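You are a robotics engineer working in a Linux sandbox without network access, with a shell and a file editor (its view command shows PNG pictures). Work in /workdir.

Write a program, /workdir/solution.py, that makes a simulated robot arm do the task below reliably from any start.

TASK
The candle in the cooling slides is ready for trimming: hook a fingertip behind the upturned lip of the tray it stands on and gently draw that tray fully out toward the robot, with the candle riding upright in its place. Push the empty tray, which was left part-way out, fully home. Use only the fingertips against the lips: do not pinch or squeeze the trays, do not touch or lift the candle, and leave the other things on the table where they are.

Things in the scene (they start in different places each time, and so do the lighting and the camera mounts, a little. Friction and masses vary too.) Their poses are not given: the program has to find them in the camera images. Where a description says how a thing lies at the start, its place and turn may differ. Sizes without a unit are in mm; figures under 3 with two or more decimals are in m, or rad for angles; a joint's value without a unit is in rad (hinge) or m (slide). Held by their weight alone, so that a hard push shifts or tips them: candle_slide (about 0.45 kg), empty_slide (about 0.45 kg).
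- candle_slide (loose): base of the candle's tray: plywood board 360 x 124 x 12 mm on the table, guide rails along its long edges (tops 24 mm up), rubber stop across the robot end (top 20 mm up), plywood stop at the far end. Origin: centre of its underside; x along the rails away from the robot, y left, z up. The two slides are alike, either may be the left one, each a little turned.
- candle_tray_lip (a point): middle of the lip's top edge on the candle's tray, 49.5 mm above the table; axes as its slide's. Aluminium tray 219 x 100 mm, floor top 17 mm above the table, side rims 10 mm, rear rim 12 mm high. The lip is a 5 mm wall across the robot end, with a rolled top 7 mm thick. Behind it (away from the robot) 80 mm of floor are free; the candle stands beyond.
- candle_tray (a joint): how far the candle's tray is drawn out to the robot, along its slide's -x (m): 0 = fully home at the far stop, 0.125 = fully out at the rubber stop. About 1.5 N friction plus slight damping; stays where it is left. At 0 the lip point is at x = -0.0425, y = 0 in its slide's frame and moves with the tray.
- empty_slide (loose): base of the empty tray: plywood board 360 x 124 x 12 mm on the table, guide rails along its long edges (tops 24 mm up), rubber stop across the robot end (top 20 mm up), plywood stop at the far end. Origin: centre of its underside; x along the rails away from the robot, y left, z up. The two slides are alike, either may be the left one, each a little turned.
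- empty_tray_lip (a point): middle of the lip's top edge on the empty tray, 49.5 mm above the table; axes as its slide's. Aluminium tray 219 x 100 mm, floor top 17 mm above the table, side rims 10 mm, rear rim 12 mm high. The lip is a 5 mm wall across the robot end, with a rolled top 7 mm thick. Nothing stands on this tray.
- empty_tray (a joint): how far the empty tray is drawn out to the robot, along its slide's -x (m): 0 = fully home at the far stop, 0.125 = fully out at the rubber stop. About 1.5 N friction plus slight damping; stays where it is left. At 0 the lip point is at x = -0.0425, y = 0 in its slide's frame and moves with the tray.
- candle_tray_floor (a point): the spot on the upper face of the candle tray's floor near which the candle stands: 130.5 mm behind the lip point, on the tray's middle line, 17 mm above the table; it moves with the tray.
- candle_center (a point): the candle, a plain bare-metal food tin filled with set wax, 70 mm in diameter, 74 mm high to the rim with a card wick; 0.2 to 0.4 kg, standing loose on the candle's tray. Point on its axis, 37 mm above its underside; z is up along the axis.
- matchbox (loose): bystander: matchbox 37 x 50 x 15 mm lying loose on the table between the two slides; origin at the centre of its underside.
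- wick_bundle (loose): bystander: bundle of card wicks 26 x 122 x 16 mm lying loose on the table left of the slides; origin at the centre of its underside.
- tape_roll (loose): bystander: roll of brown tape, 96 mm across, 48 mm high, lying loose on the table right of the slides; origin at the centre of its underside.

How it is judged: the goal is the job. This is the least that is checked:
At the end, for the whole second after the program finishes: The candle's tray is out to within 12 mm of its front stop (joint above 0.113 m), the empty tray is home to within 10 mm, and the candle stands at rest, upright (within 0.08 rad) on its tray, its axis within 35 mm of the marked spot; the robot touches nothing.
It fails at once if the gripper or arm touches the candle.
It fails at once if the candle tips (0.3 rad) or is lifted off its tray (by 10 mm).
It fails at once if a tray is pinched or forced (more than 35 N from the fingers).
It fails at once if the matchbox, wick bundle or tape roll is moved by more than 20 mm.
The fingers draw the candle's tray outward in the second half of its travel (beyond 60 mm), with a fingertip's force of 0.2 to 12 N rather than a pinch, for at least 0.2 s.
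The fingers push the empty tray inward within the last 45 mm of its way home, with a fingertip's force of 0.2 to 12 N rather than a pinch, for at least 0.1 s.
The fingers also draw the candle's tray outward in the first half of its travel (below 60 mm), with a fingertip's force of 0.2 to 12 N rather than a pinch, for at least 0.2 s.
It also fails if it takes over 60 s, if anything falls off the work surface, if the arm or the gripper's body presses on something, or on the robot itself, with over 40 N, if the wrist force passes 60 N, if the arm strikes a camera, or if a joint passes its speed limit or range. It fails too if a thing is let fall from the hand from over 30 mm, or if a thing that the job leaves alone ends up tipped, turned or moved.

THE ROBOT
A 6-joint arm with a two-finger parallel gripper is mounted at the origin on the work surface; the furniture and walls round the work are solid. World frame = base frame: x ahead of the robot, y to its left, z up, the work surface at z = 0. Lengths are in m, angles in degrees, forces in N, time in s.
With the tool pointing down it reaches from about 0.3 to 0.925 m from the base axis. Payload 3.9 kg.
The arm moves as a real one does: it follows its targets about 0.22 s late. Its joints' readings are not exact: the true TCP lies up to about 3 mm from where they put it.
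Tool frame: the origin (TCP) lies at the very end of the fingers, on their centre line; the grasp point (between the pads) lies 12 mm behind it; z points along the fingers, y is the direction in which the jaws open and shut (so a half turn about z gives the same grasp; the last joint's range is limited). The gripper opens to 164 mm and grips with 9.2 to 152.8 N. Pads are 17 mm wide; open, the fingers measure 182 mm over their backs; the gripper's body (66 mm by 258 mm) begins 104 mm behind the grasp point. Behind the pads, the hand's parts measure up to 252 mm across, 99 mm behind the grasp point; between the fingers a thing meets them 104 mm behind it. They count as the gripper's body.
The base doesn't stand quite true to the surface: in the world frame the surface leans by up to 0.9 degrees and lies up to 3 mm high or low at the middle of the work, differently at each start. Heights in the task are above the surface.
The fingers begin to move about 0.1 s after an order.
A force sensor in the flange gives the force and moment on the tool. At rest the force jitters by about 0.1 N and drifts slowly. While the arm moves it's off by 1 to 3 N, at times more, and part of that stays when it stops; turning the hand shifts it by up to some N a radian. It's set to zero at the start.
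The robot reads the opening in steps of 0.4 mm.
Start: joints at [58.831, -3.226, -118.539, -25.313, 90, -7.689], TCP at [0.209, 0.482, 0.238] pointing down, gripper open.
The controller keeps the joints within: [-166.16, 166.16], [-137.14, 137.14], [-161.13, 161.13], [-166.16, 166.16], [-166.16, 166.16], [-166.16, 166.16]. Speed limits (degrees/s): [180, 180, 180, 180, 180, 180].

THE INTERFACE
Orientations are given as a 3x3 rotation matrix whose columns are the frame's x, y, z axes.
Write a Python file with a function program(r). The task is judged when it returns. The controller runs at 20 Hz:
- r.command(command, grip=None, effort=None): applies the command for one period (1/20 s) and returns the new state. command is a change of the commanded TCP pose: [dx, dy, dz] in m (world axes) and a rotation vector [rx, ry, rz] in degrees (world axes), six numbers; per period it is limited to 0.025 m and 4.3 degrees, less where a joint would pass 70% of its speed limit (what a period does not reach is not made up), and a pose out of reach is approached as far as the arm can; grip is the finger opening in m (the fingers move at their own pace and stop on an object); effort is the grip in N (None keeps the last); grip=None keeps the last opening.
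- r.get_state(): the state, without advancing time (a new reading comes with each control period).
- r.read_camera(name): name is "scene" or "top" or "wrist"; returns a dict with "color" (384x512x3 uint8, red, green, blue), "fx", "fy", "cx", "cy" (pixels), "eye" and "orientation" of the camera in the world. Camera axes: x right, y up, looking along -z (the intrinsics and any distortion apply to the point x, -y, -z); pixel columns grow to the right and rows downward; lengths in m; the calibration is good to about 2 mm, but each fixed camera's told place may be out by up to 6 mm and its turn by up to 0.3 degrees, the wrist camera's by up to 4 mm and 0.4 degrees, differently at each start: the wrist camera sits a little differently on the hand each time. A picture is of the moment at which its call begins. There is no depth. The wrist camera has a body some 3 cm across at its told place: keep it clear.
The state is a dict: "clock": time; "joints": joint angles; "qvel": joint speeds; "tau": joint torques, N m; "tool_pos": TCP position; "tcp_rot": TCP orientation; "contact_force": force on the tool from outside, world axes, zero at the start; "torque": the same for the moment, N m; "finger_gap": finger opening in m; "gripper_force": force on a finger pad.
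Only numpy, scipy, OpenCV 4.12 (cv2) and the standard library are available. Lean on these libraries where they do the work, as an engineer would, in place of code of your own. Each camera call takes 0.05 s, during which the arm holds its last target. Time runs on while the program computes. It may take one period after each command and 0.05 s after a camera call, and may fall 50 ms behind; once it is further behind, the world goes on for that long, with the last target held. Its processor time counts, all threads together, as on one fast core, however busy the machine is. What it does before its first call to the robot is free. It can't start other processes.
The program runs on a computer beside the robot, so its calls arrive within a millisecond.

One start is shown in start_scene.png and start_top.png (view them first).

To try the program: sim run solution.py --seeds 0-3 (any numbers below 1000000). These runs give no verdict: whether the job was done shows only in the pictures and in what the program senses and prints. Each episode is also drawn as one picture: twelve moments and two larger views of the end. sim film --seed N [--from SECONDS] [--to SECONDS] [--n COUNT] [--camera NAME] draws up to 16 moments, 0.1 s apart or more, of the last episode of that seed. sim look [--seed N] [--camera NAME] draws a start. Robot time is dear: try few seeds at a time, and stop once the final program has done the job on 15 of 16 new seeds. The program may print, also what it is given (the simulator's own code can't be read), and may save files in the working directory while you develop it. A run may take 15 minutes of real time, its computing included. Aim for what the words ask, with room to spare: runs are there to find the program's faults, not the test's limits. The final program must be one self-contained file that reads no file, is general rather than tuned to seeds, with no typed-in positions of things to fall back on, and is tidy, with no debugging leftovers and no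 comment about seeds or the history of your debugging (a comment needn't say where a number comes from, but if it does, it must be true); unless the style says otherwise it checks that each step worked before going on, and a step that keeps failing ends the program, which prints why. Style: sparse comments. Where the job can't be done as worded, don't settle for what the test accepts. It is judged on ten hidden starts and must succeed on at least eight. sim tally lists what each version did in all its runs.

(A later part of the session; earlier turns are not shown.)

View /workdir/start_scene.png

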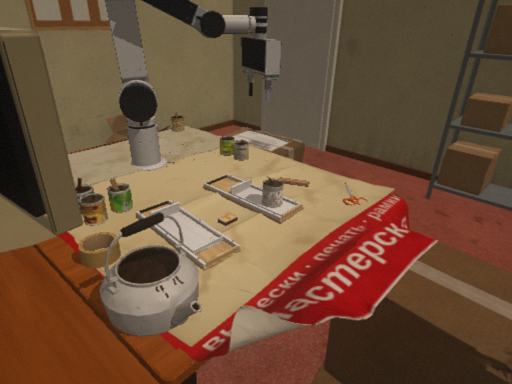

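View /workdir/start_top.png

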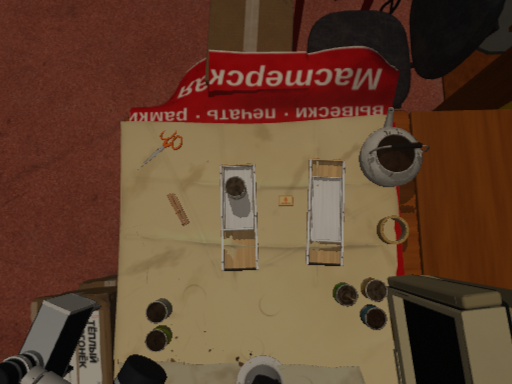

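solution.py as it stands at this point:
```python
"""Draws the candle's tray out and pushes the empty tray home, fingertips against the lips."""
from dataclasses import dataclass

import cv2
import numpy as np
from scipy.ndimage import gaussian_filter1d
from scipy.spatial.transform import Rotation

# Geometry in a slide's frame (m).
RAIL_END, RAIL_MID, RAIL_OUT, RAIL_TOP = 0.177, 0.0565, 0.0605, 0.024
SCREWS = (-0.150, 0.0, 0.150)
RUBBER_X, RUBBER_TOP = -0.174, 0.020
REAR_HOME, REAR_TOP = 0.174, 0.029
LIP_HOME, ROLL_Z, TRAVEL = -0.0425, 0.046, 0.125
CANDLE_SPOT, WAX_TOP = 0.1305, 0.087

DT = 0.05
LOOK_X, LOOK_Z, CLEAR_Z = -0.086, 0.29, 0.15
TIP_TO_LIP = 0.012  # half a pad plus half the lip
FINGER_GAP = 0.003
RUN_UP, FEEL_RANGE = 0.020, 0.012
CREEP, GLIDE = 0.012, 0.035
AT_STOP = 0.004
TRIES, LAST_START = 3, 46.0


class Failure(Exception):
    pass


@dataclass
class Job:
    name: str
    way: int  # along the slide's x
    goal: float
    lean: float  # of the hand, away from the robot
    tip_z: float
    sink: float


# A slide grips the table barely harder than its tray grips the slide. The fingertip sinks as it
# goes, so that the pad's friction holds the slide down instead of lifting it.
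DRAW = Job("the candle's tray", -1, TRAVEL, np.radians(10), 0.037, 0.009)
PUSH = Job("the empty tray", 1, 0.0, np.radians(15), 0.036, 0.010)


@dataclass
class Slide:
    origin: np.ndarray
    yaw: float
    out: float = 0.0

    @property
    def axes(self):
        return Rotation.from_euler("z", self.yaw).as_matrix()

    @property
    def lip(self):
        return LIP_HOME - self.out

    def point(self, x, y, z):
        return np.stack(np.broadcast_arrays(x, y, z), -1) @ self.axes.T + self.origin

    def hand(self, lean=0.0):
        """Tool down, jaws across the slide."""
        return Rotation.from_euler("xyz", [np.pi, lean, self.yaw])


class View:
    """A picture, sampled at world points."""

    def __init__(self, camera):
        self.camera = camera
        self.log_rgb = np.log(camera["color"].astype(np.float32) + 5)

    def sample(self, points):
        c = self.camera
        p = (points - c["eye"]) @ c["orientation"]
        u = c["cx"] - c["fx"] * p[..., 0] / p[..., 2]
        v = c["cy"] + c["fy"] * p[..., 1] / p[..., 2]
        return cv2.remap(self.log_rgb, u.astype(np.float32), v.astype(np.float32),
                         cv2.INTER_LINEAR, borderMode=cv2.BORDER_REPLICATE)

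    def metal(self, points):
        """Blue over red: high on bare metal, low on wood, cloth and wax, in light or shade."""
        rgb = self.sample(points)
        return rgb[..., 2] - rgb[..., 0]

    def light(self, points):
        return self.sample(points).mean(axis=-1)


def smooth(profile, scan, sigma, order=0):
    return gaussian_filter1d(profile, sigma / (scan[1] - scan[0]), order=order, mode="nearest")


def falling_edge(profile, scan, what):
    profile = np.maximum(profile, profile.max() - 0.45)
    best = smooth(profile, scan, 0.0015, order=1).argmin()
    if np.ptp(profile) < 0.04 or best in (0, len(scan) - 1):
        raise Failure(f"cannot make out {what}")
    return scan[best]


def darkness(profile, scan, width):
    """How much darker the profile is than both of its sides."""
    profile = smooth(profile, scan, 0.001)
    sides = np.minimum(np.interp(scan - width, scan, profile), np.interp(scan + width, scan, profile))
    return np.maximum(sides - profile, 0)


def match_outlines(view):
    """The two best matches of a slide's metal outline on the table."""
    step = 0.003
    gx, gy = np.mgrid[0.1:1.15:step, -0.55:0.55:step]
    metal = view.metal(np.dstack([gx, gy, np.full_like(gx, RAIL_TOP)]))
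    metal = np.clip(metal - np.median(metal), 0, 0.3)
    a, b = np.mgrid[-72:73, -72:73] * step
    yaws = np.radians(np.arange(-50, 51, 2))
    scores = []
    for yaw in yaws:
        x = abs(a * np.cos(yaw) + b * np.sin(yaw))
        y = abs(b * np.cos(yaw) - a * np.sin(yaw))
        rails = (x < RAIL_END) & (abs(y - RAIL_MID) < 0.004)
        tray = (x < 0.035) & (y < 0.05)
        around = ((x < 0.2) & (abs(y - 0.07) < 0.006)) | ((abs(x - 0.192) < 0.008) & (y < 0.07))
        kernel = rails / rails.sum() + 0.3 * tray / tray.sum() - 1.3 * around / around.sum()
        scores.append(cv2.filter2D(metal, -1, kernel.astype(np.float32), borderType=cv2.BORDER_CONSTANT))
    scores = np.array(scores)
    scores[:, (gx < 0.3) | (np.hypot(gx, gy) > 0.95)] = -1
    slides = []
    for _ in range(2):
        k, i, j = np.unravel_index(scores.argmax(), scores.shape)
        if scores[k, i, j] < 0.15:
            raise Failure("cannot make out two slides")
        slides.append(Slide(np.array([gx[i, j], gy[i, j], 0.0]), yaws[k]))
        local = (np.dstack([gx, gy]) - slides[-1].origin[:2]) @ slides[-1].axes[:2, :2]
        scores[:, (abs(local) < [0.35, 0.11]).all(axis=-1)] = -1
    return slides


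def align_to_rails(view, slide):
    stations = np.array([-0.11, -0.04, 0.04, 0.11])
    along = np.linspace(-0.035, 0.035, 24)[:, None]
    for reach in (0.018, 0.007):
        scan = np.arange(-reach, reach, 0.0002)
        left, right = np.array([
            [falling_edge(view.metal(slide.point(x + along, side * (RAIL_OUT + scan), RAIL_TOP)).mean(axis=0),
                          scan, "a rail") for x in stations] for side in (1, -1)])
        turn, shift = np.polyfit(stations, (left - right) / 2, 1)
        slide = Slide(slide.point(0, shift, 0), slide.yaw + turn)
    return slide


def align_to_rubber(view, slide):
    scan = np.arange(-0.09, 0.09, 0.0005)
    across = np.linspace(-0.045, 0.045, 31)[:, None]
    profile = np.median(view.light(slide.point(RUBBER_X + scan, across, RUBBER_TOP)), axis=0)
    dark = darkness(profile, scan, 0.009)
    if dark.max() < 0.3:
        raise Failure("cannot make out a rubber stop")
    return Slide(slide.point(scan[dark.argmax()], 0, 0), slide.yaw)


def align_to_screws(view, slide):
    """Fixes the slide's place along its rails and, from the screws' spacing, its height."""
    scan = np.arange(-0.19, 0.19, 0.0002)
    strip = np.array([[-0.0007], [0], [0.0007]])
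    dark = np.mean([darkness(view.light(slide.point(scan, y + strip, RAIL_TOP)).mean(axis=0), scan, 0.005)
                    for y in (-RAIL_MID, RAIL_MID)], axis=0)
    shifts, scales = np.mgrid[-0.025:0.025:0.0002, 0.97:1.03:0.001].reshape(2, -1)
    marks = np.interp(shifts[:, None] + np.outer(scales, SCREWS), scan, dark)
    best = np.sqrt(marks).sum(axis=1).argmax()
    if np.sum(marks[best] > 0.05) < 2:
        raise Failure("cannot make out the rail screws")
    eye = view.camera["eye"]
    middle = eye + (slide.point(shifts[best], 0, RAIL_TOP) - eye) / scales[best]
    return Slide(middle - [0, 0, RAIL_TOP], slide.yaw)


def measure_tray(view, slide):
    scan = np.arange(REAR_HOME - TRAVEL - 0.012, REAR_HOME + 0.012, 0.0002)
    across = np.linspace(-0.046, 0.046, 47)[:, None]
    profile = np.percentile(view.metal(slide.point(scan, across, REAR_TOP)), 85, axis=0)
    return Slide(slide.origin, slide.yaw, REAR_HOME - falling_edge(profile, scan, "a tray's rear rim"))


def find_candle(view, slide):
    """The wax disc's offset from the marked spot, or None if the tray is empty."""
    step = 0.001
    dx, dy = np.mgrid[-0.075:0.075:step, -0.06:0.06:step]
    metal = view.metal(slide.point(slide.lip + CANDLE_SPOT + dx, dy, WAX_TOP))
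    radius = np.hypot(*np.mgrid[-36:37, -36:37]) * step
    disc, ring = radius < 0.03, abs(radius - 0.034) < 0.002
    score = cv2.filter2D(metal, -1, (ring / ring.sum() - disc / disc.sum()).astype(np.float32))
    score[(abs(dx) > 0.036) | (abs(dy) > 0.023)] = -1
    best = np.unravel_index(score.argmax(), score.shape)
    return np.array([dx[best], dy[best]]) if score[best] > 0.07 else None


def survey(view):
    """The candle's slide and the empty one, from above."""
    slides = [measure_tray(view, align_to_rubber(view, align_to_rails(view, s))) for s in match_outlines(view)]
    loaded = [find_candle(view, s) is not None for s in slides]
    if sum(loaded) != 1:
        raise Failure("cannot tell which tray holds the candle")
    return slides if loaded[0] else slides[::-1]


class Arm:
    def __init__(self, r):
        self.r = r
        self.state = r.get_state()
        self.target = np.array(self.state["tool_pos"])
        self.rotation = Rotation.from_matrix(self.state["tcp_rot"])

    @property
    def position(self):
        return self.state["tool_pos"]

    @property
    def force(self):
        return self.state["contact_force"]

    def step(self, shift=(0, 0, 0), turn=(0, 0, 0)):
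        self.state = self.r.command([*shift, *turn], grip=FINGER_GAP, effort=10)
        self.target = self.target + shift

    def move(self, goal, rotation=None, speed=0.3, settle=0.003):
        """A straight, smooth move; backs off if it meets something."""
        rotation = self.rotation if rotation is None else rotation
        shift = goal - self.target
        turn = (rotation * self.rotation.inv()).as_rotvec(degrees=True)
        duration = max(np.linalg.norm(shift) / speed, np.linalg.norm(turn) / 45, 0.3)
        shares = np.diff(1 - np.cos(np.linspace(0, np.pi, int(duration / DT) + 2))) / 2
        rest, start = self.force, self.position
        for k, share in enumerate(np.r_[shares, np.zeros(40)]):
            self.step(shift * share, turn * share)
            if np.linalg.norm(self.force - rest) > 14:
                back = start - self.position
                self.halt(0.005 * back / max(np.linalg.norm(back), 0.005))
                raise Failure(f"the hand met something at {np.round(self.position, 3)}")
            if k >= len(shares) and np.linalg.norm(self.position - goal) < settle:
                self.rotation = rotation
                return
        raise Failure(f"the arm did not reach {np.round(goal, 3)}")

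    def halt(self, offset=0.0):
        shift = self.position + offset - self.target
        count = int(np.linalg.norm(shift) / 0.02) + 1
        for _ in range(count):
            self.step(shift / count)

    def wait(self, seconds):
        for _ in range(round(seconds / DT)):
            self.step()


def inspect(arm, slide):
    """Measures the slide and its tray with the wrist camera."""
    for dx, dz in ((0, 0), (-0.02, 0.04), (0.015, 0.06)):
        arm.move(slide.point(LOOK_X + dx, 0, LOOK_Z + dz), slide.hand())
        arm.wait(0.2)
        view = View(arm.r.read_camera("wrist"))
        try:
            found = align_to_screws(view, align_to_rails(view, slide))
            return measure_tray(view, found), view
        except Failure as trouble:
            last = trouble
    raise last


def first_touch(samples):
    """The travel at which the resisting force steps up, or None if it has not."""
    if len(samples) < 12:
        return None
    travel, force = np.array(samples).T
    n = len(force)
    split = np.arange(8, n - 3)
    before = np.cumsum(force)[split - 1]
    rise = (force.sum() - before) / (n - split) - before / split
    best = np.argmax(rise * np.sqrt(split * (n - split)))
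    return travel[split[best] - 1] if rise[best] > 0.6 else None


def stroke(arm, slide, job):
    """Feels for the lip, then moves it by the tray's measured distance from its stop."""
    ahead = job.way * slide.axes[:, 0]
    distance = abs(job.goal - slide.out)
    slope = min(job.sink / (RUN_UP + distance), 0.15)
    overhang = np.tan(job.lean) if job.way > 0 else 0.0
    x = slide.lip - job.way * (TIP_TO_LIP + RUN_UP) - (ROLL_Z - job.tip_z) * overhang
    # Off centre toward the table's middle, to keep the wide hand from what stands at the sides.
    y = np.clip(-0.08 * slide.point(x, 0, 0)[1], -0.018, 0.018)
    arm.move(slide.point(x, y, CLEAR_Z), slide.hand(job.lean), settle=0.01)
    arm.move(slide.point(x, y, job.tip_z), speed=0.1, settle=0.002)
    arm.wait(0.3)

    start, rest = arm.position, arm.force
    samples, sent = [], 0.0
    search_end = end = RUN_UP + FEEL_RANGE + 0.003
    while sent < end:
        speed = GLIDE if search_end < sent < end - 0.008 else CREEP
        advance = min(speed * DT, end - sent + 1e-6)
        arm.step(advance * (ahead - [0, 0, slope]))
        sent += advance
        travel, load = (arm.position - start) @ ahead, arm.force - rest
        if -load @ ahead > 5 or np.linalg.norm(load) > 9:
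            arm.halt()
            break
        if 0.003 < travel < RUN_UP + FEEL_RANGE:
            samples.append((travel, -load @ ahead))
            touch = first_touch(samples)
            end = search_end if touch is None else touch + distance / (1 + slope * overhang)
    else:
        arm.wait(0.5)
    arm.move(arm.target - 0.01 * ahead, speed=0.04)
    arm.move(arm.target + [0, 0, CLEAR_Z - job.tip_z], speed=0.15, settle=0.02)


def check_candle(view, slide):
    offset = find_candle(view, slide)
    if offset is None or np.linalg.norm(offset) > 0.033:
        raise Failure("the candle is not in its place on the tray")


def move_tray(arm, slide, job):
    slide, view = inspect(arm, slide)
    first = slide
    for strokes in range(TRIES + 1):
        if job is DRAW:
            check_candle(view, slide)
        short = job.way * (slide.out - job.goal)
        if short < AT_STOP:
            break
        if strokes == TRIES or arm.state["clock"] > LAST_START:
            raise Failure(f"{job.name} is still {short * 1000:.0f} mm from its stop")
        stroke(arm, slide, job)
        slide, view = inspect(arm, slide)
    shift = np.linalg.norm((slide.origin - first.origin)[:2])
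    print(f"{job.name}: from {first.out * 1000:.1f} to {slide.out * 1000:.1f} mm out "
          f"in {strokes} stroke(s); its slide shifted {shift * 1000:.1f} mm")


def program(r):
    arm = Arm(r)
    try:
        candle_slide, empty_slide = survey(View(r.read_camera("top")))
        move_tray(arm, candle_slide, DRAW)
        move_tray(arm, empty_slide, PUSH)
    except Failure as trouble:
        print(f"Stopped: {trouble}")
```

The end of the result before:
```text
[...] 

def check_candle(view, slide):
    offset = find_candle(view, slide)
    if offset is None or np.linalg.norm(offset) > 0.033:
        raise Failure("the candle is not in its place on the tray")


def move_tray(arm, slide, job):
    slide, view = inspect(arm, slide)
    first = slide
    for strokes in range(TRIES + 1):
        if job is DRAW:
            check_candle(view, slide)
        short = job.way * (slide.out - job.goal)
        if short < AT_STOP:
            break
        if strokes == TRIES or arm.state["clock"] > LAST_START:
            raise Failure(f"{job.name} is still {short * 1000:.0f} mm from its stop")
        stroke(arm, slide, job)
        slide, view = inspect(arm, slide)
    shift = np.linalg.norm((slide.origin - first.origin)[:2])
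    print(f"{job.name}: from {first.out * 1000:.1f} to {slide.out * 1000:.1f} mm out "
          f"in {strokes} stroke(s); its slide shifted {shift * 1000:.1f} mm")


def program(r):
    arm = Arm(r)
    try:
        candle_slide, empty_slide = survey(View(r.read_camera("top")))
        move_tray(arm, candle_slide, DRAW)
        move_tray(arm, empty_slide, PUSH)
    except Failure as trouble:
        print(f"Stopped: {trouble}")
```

```bash
cd /workdir; python3 - <<'E'
s=open('solution.py').read()
s=s.replace('''        rest, start = self.force, self.position
''','''        rest, start = self.force, self.position
        limit = 13 + 0.1 * np.linalg.norm(turn)  # turning the hand shifts the force reading
''').replace("rest) > 14:","rest) > limit:")
open('solution.py','w').write(s)
open('wrap.py','w').write(s+'''
_s=stroke;seen=set()
def stroke(a,s,j):
    if j.name not in seen:
        seen.add(j.name);j=Job(j.name,j.way,j.goal+j.way*0.007,j.lean,j.tip_z,j.sink)
    _s(a,s,j)
''')
E
sim run wrap.py --seeds 4
```

```text
seed 4: ran (44.03 s, 0.33 s of it while the program computed)
  peaks (forces smoothed over 0.04 s; joint_speed as a share of its limit): {'wrist_N': 4.01, 'joint_speed': 0.36}
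  printed:
    the candle's tray: from 3.8 to 124.4 mm out in 2 stroke(s); its slide shifted 0.0 mm
    the empty tray: from 88.6 to 1.0 mm out in 2 stroke(s); its slide shifted 0.1 mm
seed 4 drawn, picture: /workdir/pics/film_11_4.png
1 run
```

```bash
cd /workdir; sim run solution.py --seeds 1000-1007
```

```text
seed 1000: ran (28.54 s, 0.34 s of it while the program computed)
  peaks (forces smoothed over 0.04 s; joint_speed as a share of its limit): {'wrist_N': 3.44, 'joint_speed': 0.36}
  printed:
    the candle's tray: from 4.6 to 124.8 mm out in 1 stroke(s); its slide shifted 1.0 mm
    the empty tray: from 75.4 to 0.0 mm out in 1 stroke(s); its slide shifted 0.9 mm
seed 1001: ran (27.93 s, 0.33 s of it while the program computed)
  peaks (forces smoothed over 0.04 s; joint_speed as a share of its limit): {'wrist_N': 3.58, 'joint_speed': 0.31}
  printed:
    the candle's tray: from 1.4 to 124.2 mm out in 1 stroke(s); its slide shifted 0.1 mm
    the empty tray: from 67.0 to 1.0 mm out in 1 stroke(s); its slide shifted 0.4 mm
seed 1002: ran (28.12 s, 0.37 s of it while the program computed)
  peaks (forces smoothed over 0.04 s; joint_speed as a share of its limit): {'wrist_N': 3.69, 'joint_speed': 0.36}
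  printed:
    the candle's tray: from 4.8 to 124.6 mm out in 1 stroke(s); its slide shifted 1.0 mm
    the empty tray: from 57.4 to 1.2 mm out in 1 stroke(s); its slide shifted 0.0 mm
seed 1003: ran (27.87 s, 0.38 s of it while the program computed)
  peaks (forces smoothed over 0.04 s; joint_speed as a share of its limit): {'wrist_N': 3.99, 'joint_speed': 0.34}
  printed:
    the candle's tray: from 3.4 to 125.0 mm out in 1 stroke(s); its slide shifted 1.2 mm
    the empty tray: from 63.0 to 0.2 mm out in 1 stroke(s); its slide shifted 0.3 mm
seed 1004: ran (27.37 s, 0.32 s of it while the program computed)
  peaks (forces smoothed over 0.04 s; joint_speed as a share of its limit): {'wrist_N': 3.52, 'joint_speed': 0.33}
  printed:
    the candle's tray: from 2.4 to 124.8 mm out in 1 stroke(s); its slide shifted 0.1 mm
    the empty tray: from 59.6 to 0.0 mm out in 1 stroke(s); its slide shifted 0.4 mm
seed 1005: ran (27.33 s, 0.33 s of it while the program computed)
  peaks (forces smoothed over 0.04 s; joint_speed as a share of its limit): {'wrist_N': 3.82, 'joint_speed': 0.32}
  printed:
    the candle's tray: from 2.2 to 125.6 mm out in 1 stroke(s); its slide shifted 0.8 mm
    the empty tray: from 65.4 to 1.0 mm out in 1 stroke(s); its slide shifted 0.2 mm
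seed 1006: ran (28.72 s, 0.32 s of it while the program computed)
  peaks (forces smoothed over 0.04 s; joint_speed as a share of its limit): {'wrist_N': 3.61, 'joint_speed': 0.37}
  printed:
    the candle's tray: from 1.8 to 125.2 mm out in 1 stroke(s); its slide shifted 0.6 mm
    the empty tray: from 80.6 to 0.4 mm out in 1 stroke(s); its slide shifted 0.4 mm
seed 1007: ran (28.9 s, 0.35 s of it while the program computed)
  peaks (forces smoothed over 0.04 s; joint_speed as a share of its limit): {'wrist_N': 3.65, 'joint_speed': 0.36}
  printed:
    the candle's tray: from 2.4 to 125.8 mm out in 1 stroke(s); its slide shifted 0.6 mm
    the empty tray: from 88.8 to 0.6 mm out in 1 stroke(s); its slide shifted 0.4 mm
seed 1000 drawn, picture: /workdir/pics/film_19_1000.png
seed 1001 drawn, picture: /workdir/pics/film_19_1001.png
seed 1002 drawn, picture: /workdir/pics/film_19_1002.png
seed 1003 drawn, picture: /workdir/pics/film_19_1003.png
seed 1004 drawn, picture: /workdir/pics/film_19_1004.png
seed 1005 drawn, picture: /workdir/pics/film_19_1005.png
seed 1006 drawn, picture: /workdir/pics/film_19_1006.png
seed 1007 drawn, picture: /workdir/pics/film_19_1007.png
8 run
```

```bash
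cd /workdir; sim run solution.py --seeds 1008-1015 | grep -v drawn
python3 - <<'E'
import cv2,glob,numpy as np
o=[cv2.resize(cv2.imread(glob.glob(f'pics/film_*_{s}.png')[0])[760:1060,700:1100],None,fx=1.2,fy=1.2) for s in range(1000,1016)]
cv2.imwrite('/tmp/a.png',np.vstack([np.hstack(o[i:i+4]) for i in range(0,16,4)]))
E
sim film --seed 1007 --from 4.5 --to 26 --n 12 --camera wrist; sim tally
```

View /tmp/a.png

View /workdir/pics/film_19_1007.png

```text
seed 1008: ran (28.77 s, 0.37 s of it while the program computed)
  peaks (forces smoothed over 0.04 s; joint_speed as a share of its limit): {'wrist_N': 3.48, 'joint_speed': 0.54}
  printed:
    the candle's tray: from 4.2 to 125.6 mm out in 1 stroke(s); its slide shifted 0.4 mm
    the empty tray: from 65.6 to 0.6 mm out in 1 stroke(s); its slide shifted 0.0 mm
seed 1009: ran (27.43 s, 0.38 s of it while the program computed)
  peaks (forces smoothed over 0.04 s; joint_speed as a share of its limit): {'wrist_N': 3.52, 'joint_speed': 0.29}
  printed:
    the candle's tray: from 1.2 to 124.8 mm out in 1 stroke(s); its slide shifted 0.1 mm
    the empty tray: from 57.6 to 0.4 mm out in 1 stroke(s); its slide shifted 0.2 mm
seed 1010: ran (28.56 s, 0.31 s of it while the program computed)
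  peaks (forces smoothed over 0.04 s; joint_speed as a share of its limit): {'wrist_N': 3.57, 'joint_speed': 0.33}
  printed:
    the candle's tray: from 4.2 to 125.4 mm out in 1 stroke(s); its slide shifted 1.6 mm
    the empty tray: from 76.2 to 0.2 mm out in 1 stroke(s); its slide shifted 0.0 mm
seed 1011: ran (27.52 s, 0.42 s of it while the program computed)
  peaks (forces smoothed over 0.04 s; joint_speed as a share of its limit): {'wrist_N': 3.6, 'joint_speed': 0.36}
  printed:
    the candle's tray: from 2.6 to 124.6 mm out in 1 stroke(s); its slide shifted 1.0 mm
    the empty tray: from 45.4 to 1.6 mm out in 1 stroke(s); its slide shifted 0.2 mm
seed 1012: ran (28.12 s, 0.32 s of it while the program computed)
  peaks (forces smoothed over 0.04 s; joint_speed as a share of its limit): {'wrist_N': 3.77, 'joint_speed': 0.35}
  printed:
    the candle's tray: from 2.6 to 125.2 mm out in 1 stroke(s); its slide shifted 0.8 mm
    the empty tray: from 85.4 to 1.0 mm out in 1 stroke(s); its slide shifted 0.2 mm
seed 1013: ran (28.27 s, 0.38 s of it while the program computed)
  peaks (forces smoothed over 0.04 s; joint_speed as a share of its limit): {'wrist_N': 3.57, 'joint_speed': 0.33}
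  printed:
    the candle's tray: from 3.8 to 124.4 mm out in 1 stroke(s); its slide shifted 0.6 mm
    the empty tray: from 80.6 to 1.8 mm out in 1 stroke(s); its slide shifted 0.0 mm
seed 1014: ran (29.06 s, 0.36 s of it while the program computed)
  peaks (forces smoothed over 0.04 s; joint_speed as a share of its limit): {'wrist_N': 6.55, 'joint_speed': 0.36}
  printed:
    the candle's tray: from 2.0 to 124.8 mm out in 1 stroke(s); its slide shifted 0.8 mm
    the empty tray: from 72.4 to 0.2 mm out in 1 stroke(s); its slide shifted 0.2 mm
seed 1015: ran (28.53 s, 0.33 s of it while the program computed)
  peaks (forces smoothed over 0.04 s; joint_speed as a share of its limit): {'wrist_N': 4.09, 'joint_speed': 0.38}
  printed:
    the candle's tray: from 2.6 to 125.0 mm out in 1 stroke(s); its slide shifted 0.6 mm
    the empty tray: from 76.0 to 0.4 mm out in 1 stroke(s); its slide shifted 0.0 mm
8 run
picture: /workdir/pics/part_2_1007.png
version 1, grab.py: 1 runs, on seeds 1; peak wrist force 0 N, highest fall 0 mm, largest shift of a thing to be left alone 0 mm
version 2, grab.py: 1 runs, on seeds 1; peak wrist force 3 N, highest fall 0 mm, largest shift of a thing to be left alone 0 mm
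version 3, solution.py: 2 runs, on seeds 4-5; peak wrist force 4 N, highest fall 0 mm, largest shift of a thing to be left alone 0 mm
version 4, solution.py: 2 runs, on seeds 4-5; peak wrist force 7 N, highest fall 0 mm, largest shift of a thing to be left alone 0 mm
version 5, wrap.py: 4 runs, on seeds 13,23,37,73; peak wrist force 8 N, highest fall 0 mm, largest shift of a thing to be left alone 0 mm
version 6, wrap.py: 1 runs, on seeds 4; peak wrist force 4 N, highest fall 0 mm, largest shift of a thing to be left alone 0 mm
version 7, solution.py as it stands: 16 runs, on seeds 1000-1015; peak wrist force 6 N, highest fall 0 mm, largest shift of a thing to be left alone 0 mm
```

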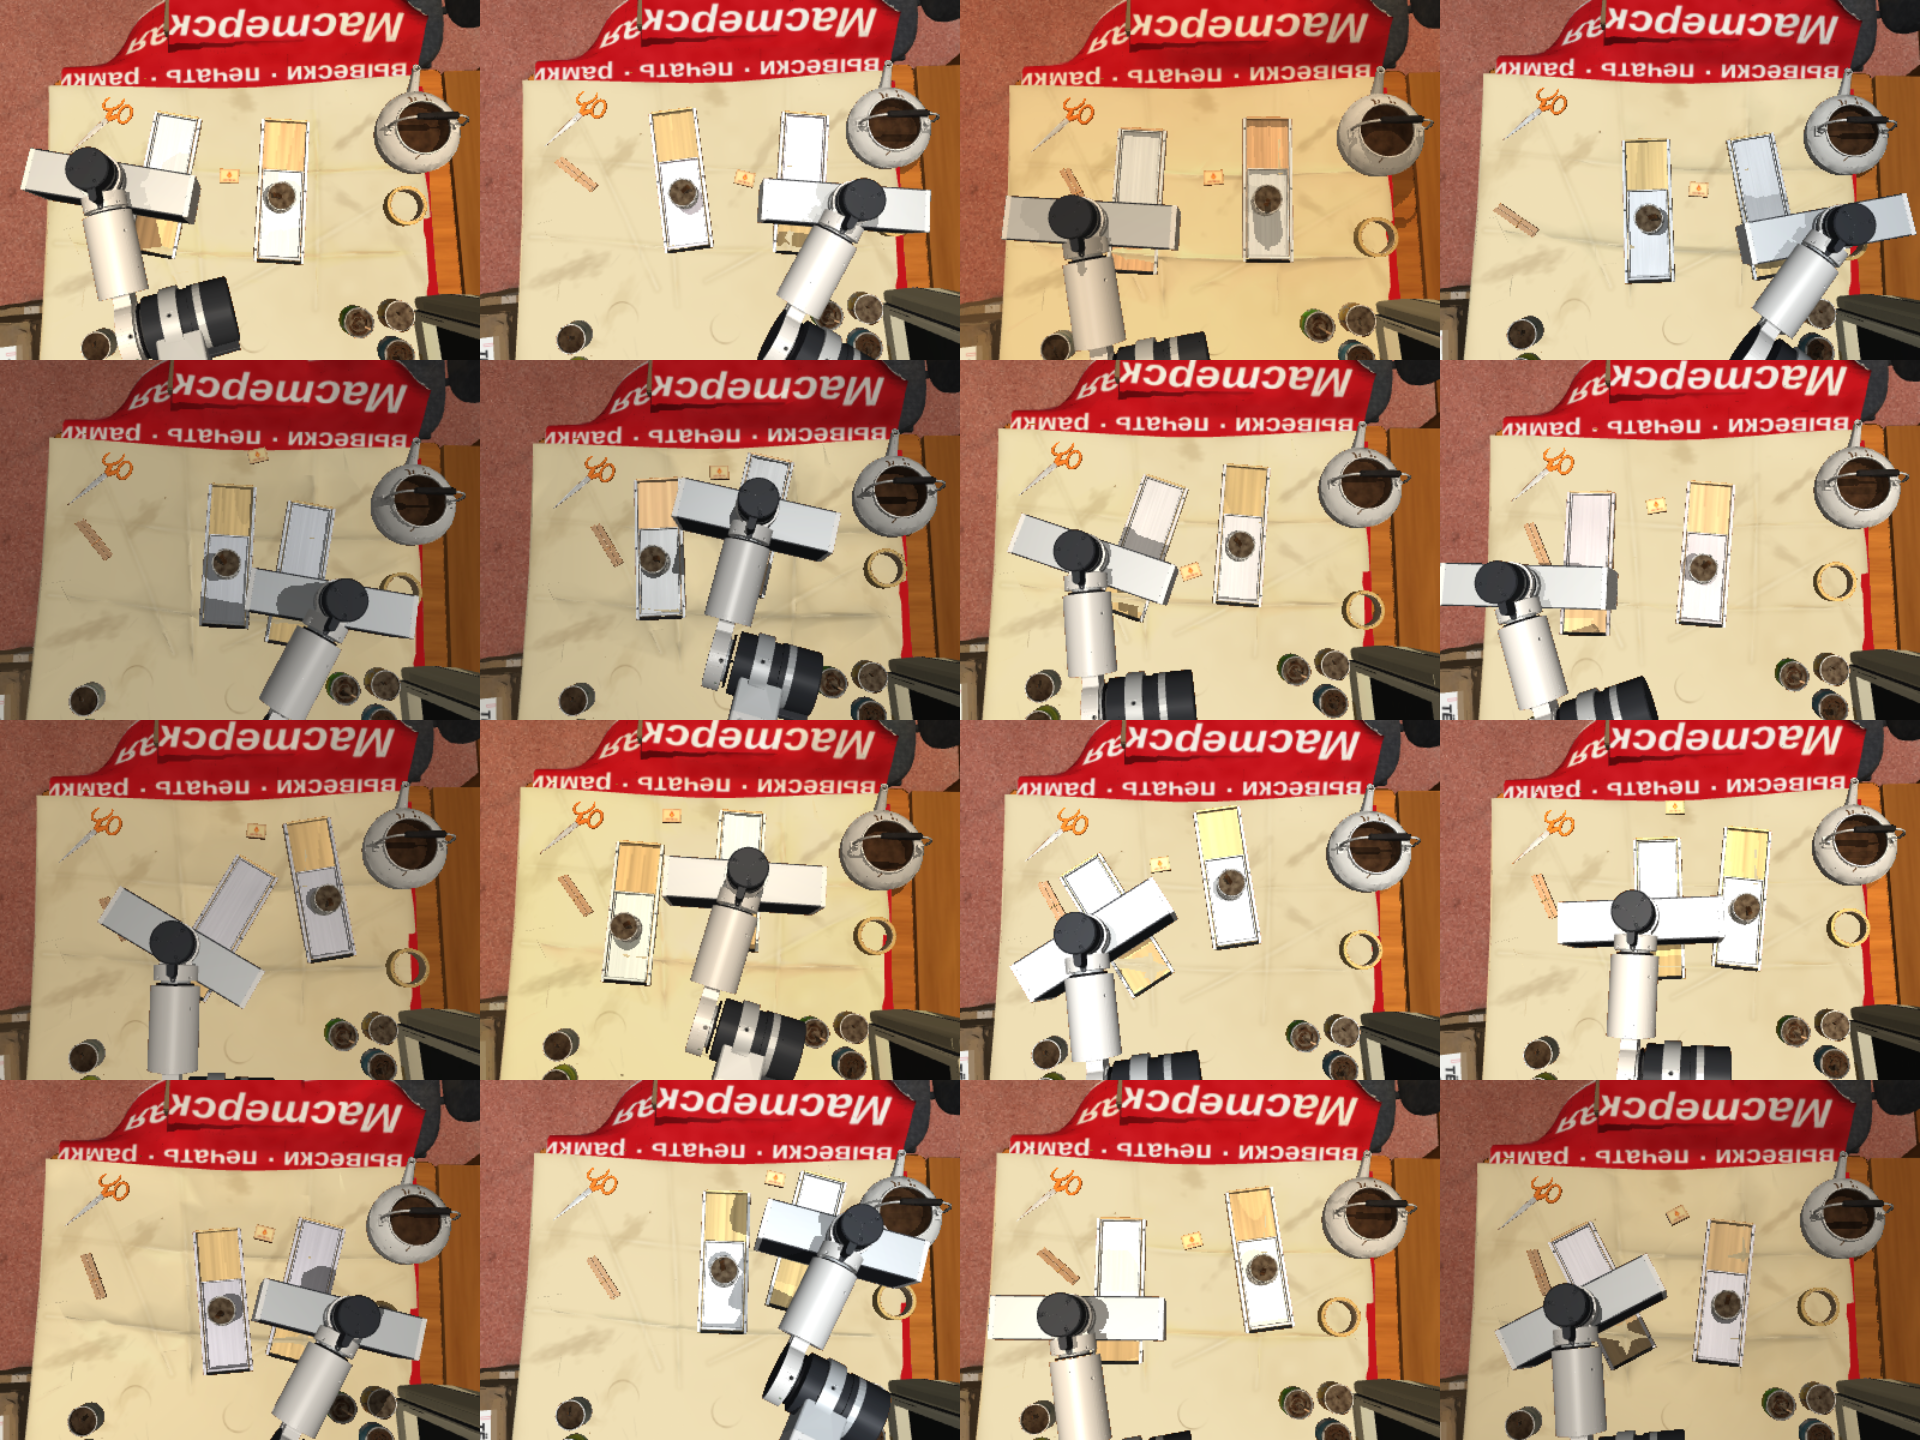

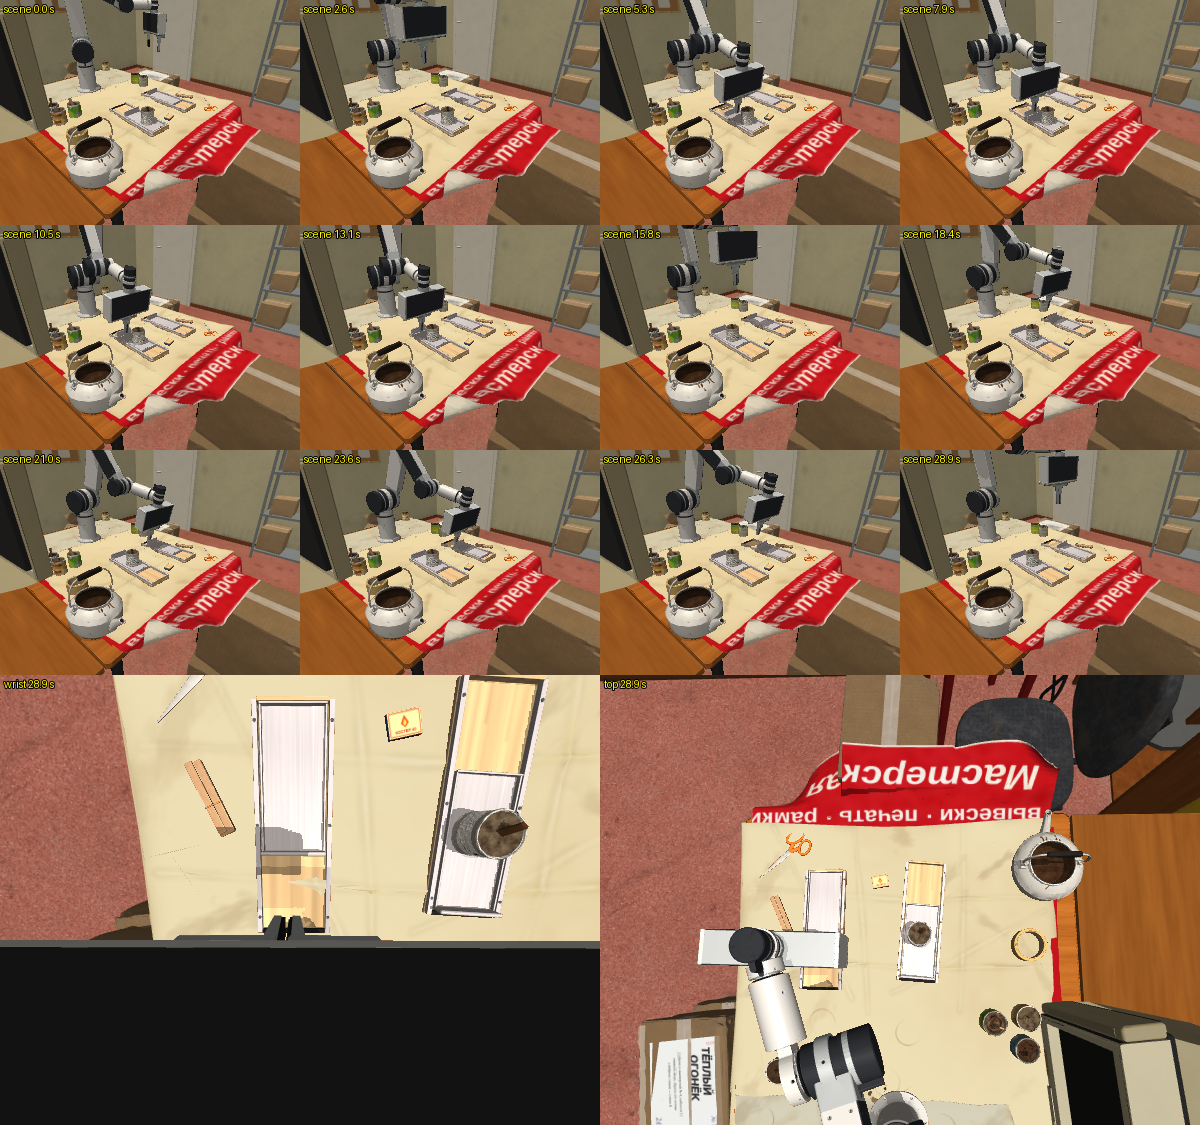

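```bash
cd /workdir; rm -rf data tops dev.py grab.py vis.py wrap.py __pycache__; grep -n -i -E "dbg|seed|pickle|open\(" solution.py; ls; sim tally solution.py | tail -1
```

```text
pics
solution.py
start_scene.png
start_top.png
version 7, solution.py as it stands: 16 runs, on seeds 1000-1015; peak wrist force 6 N, highest fall 0 mm, largest shift of a thing to be left alone 0 mm
```

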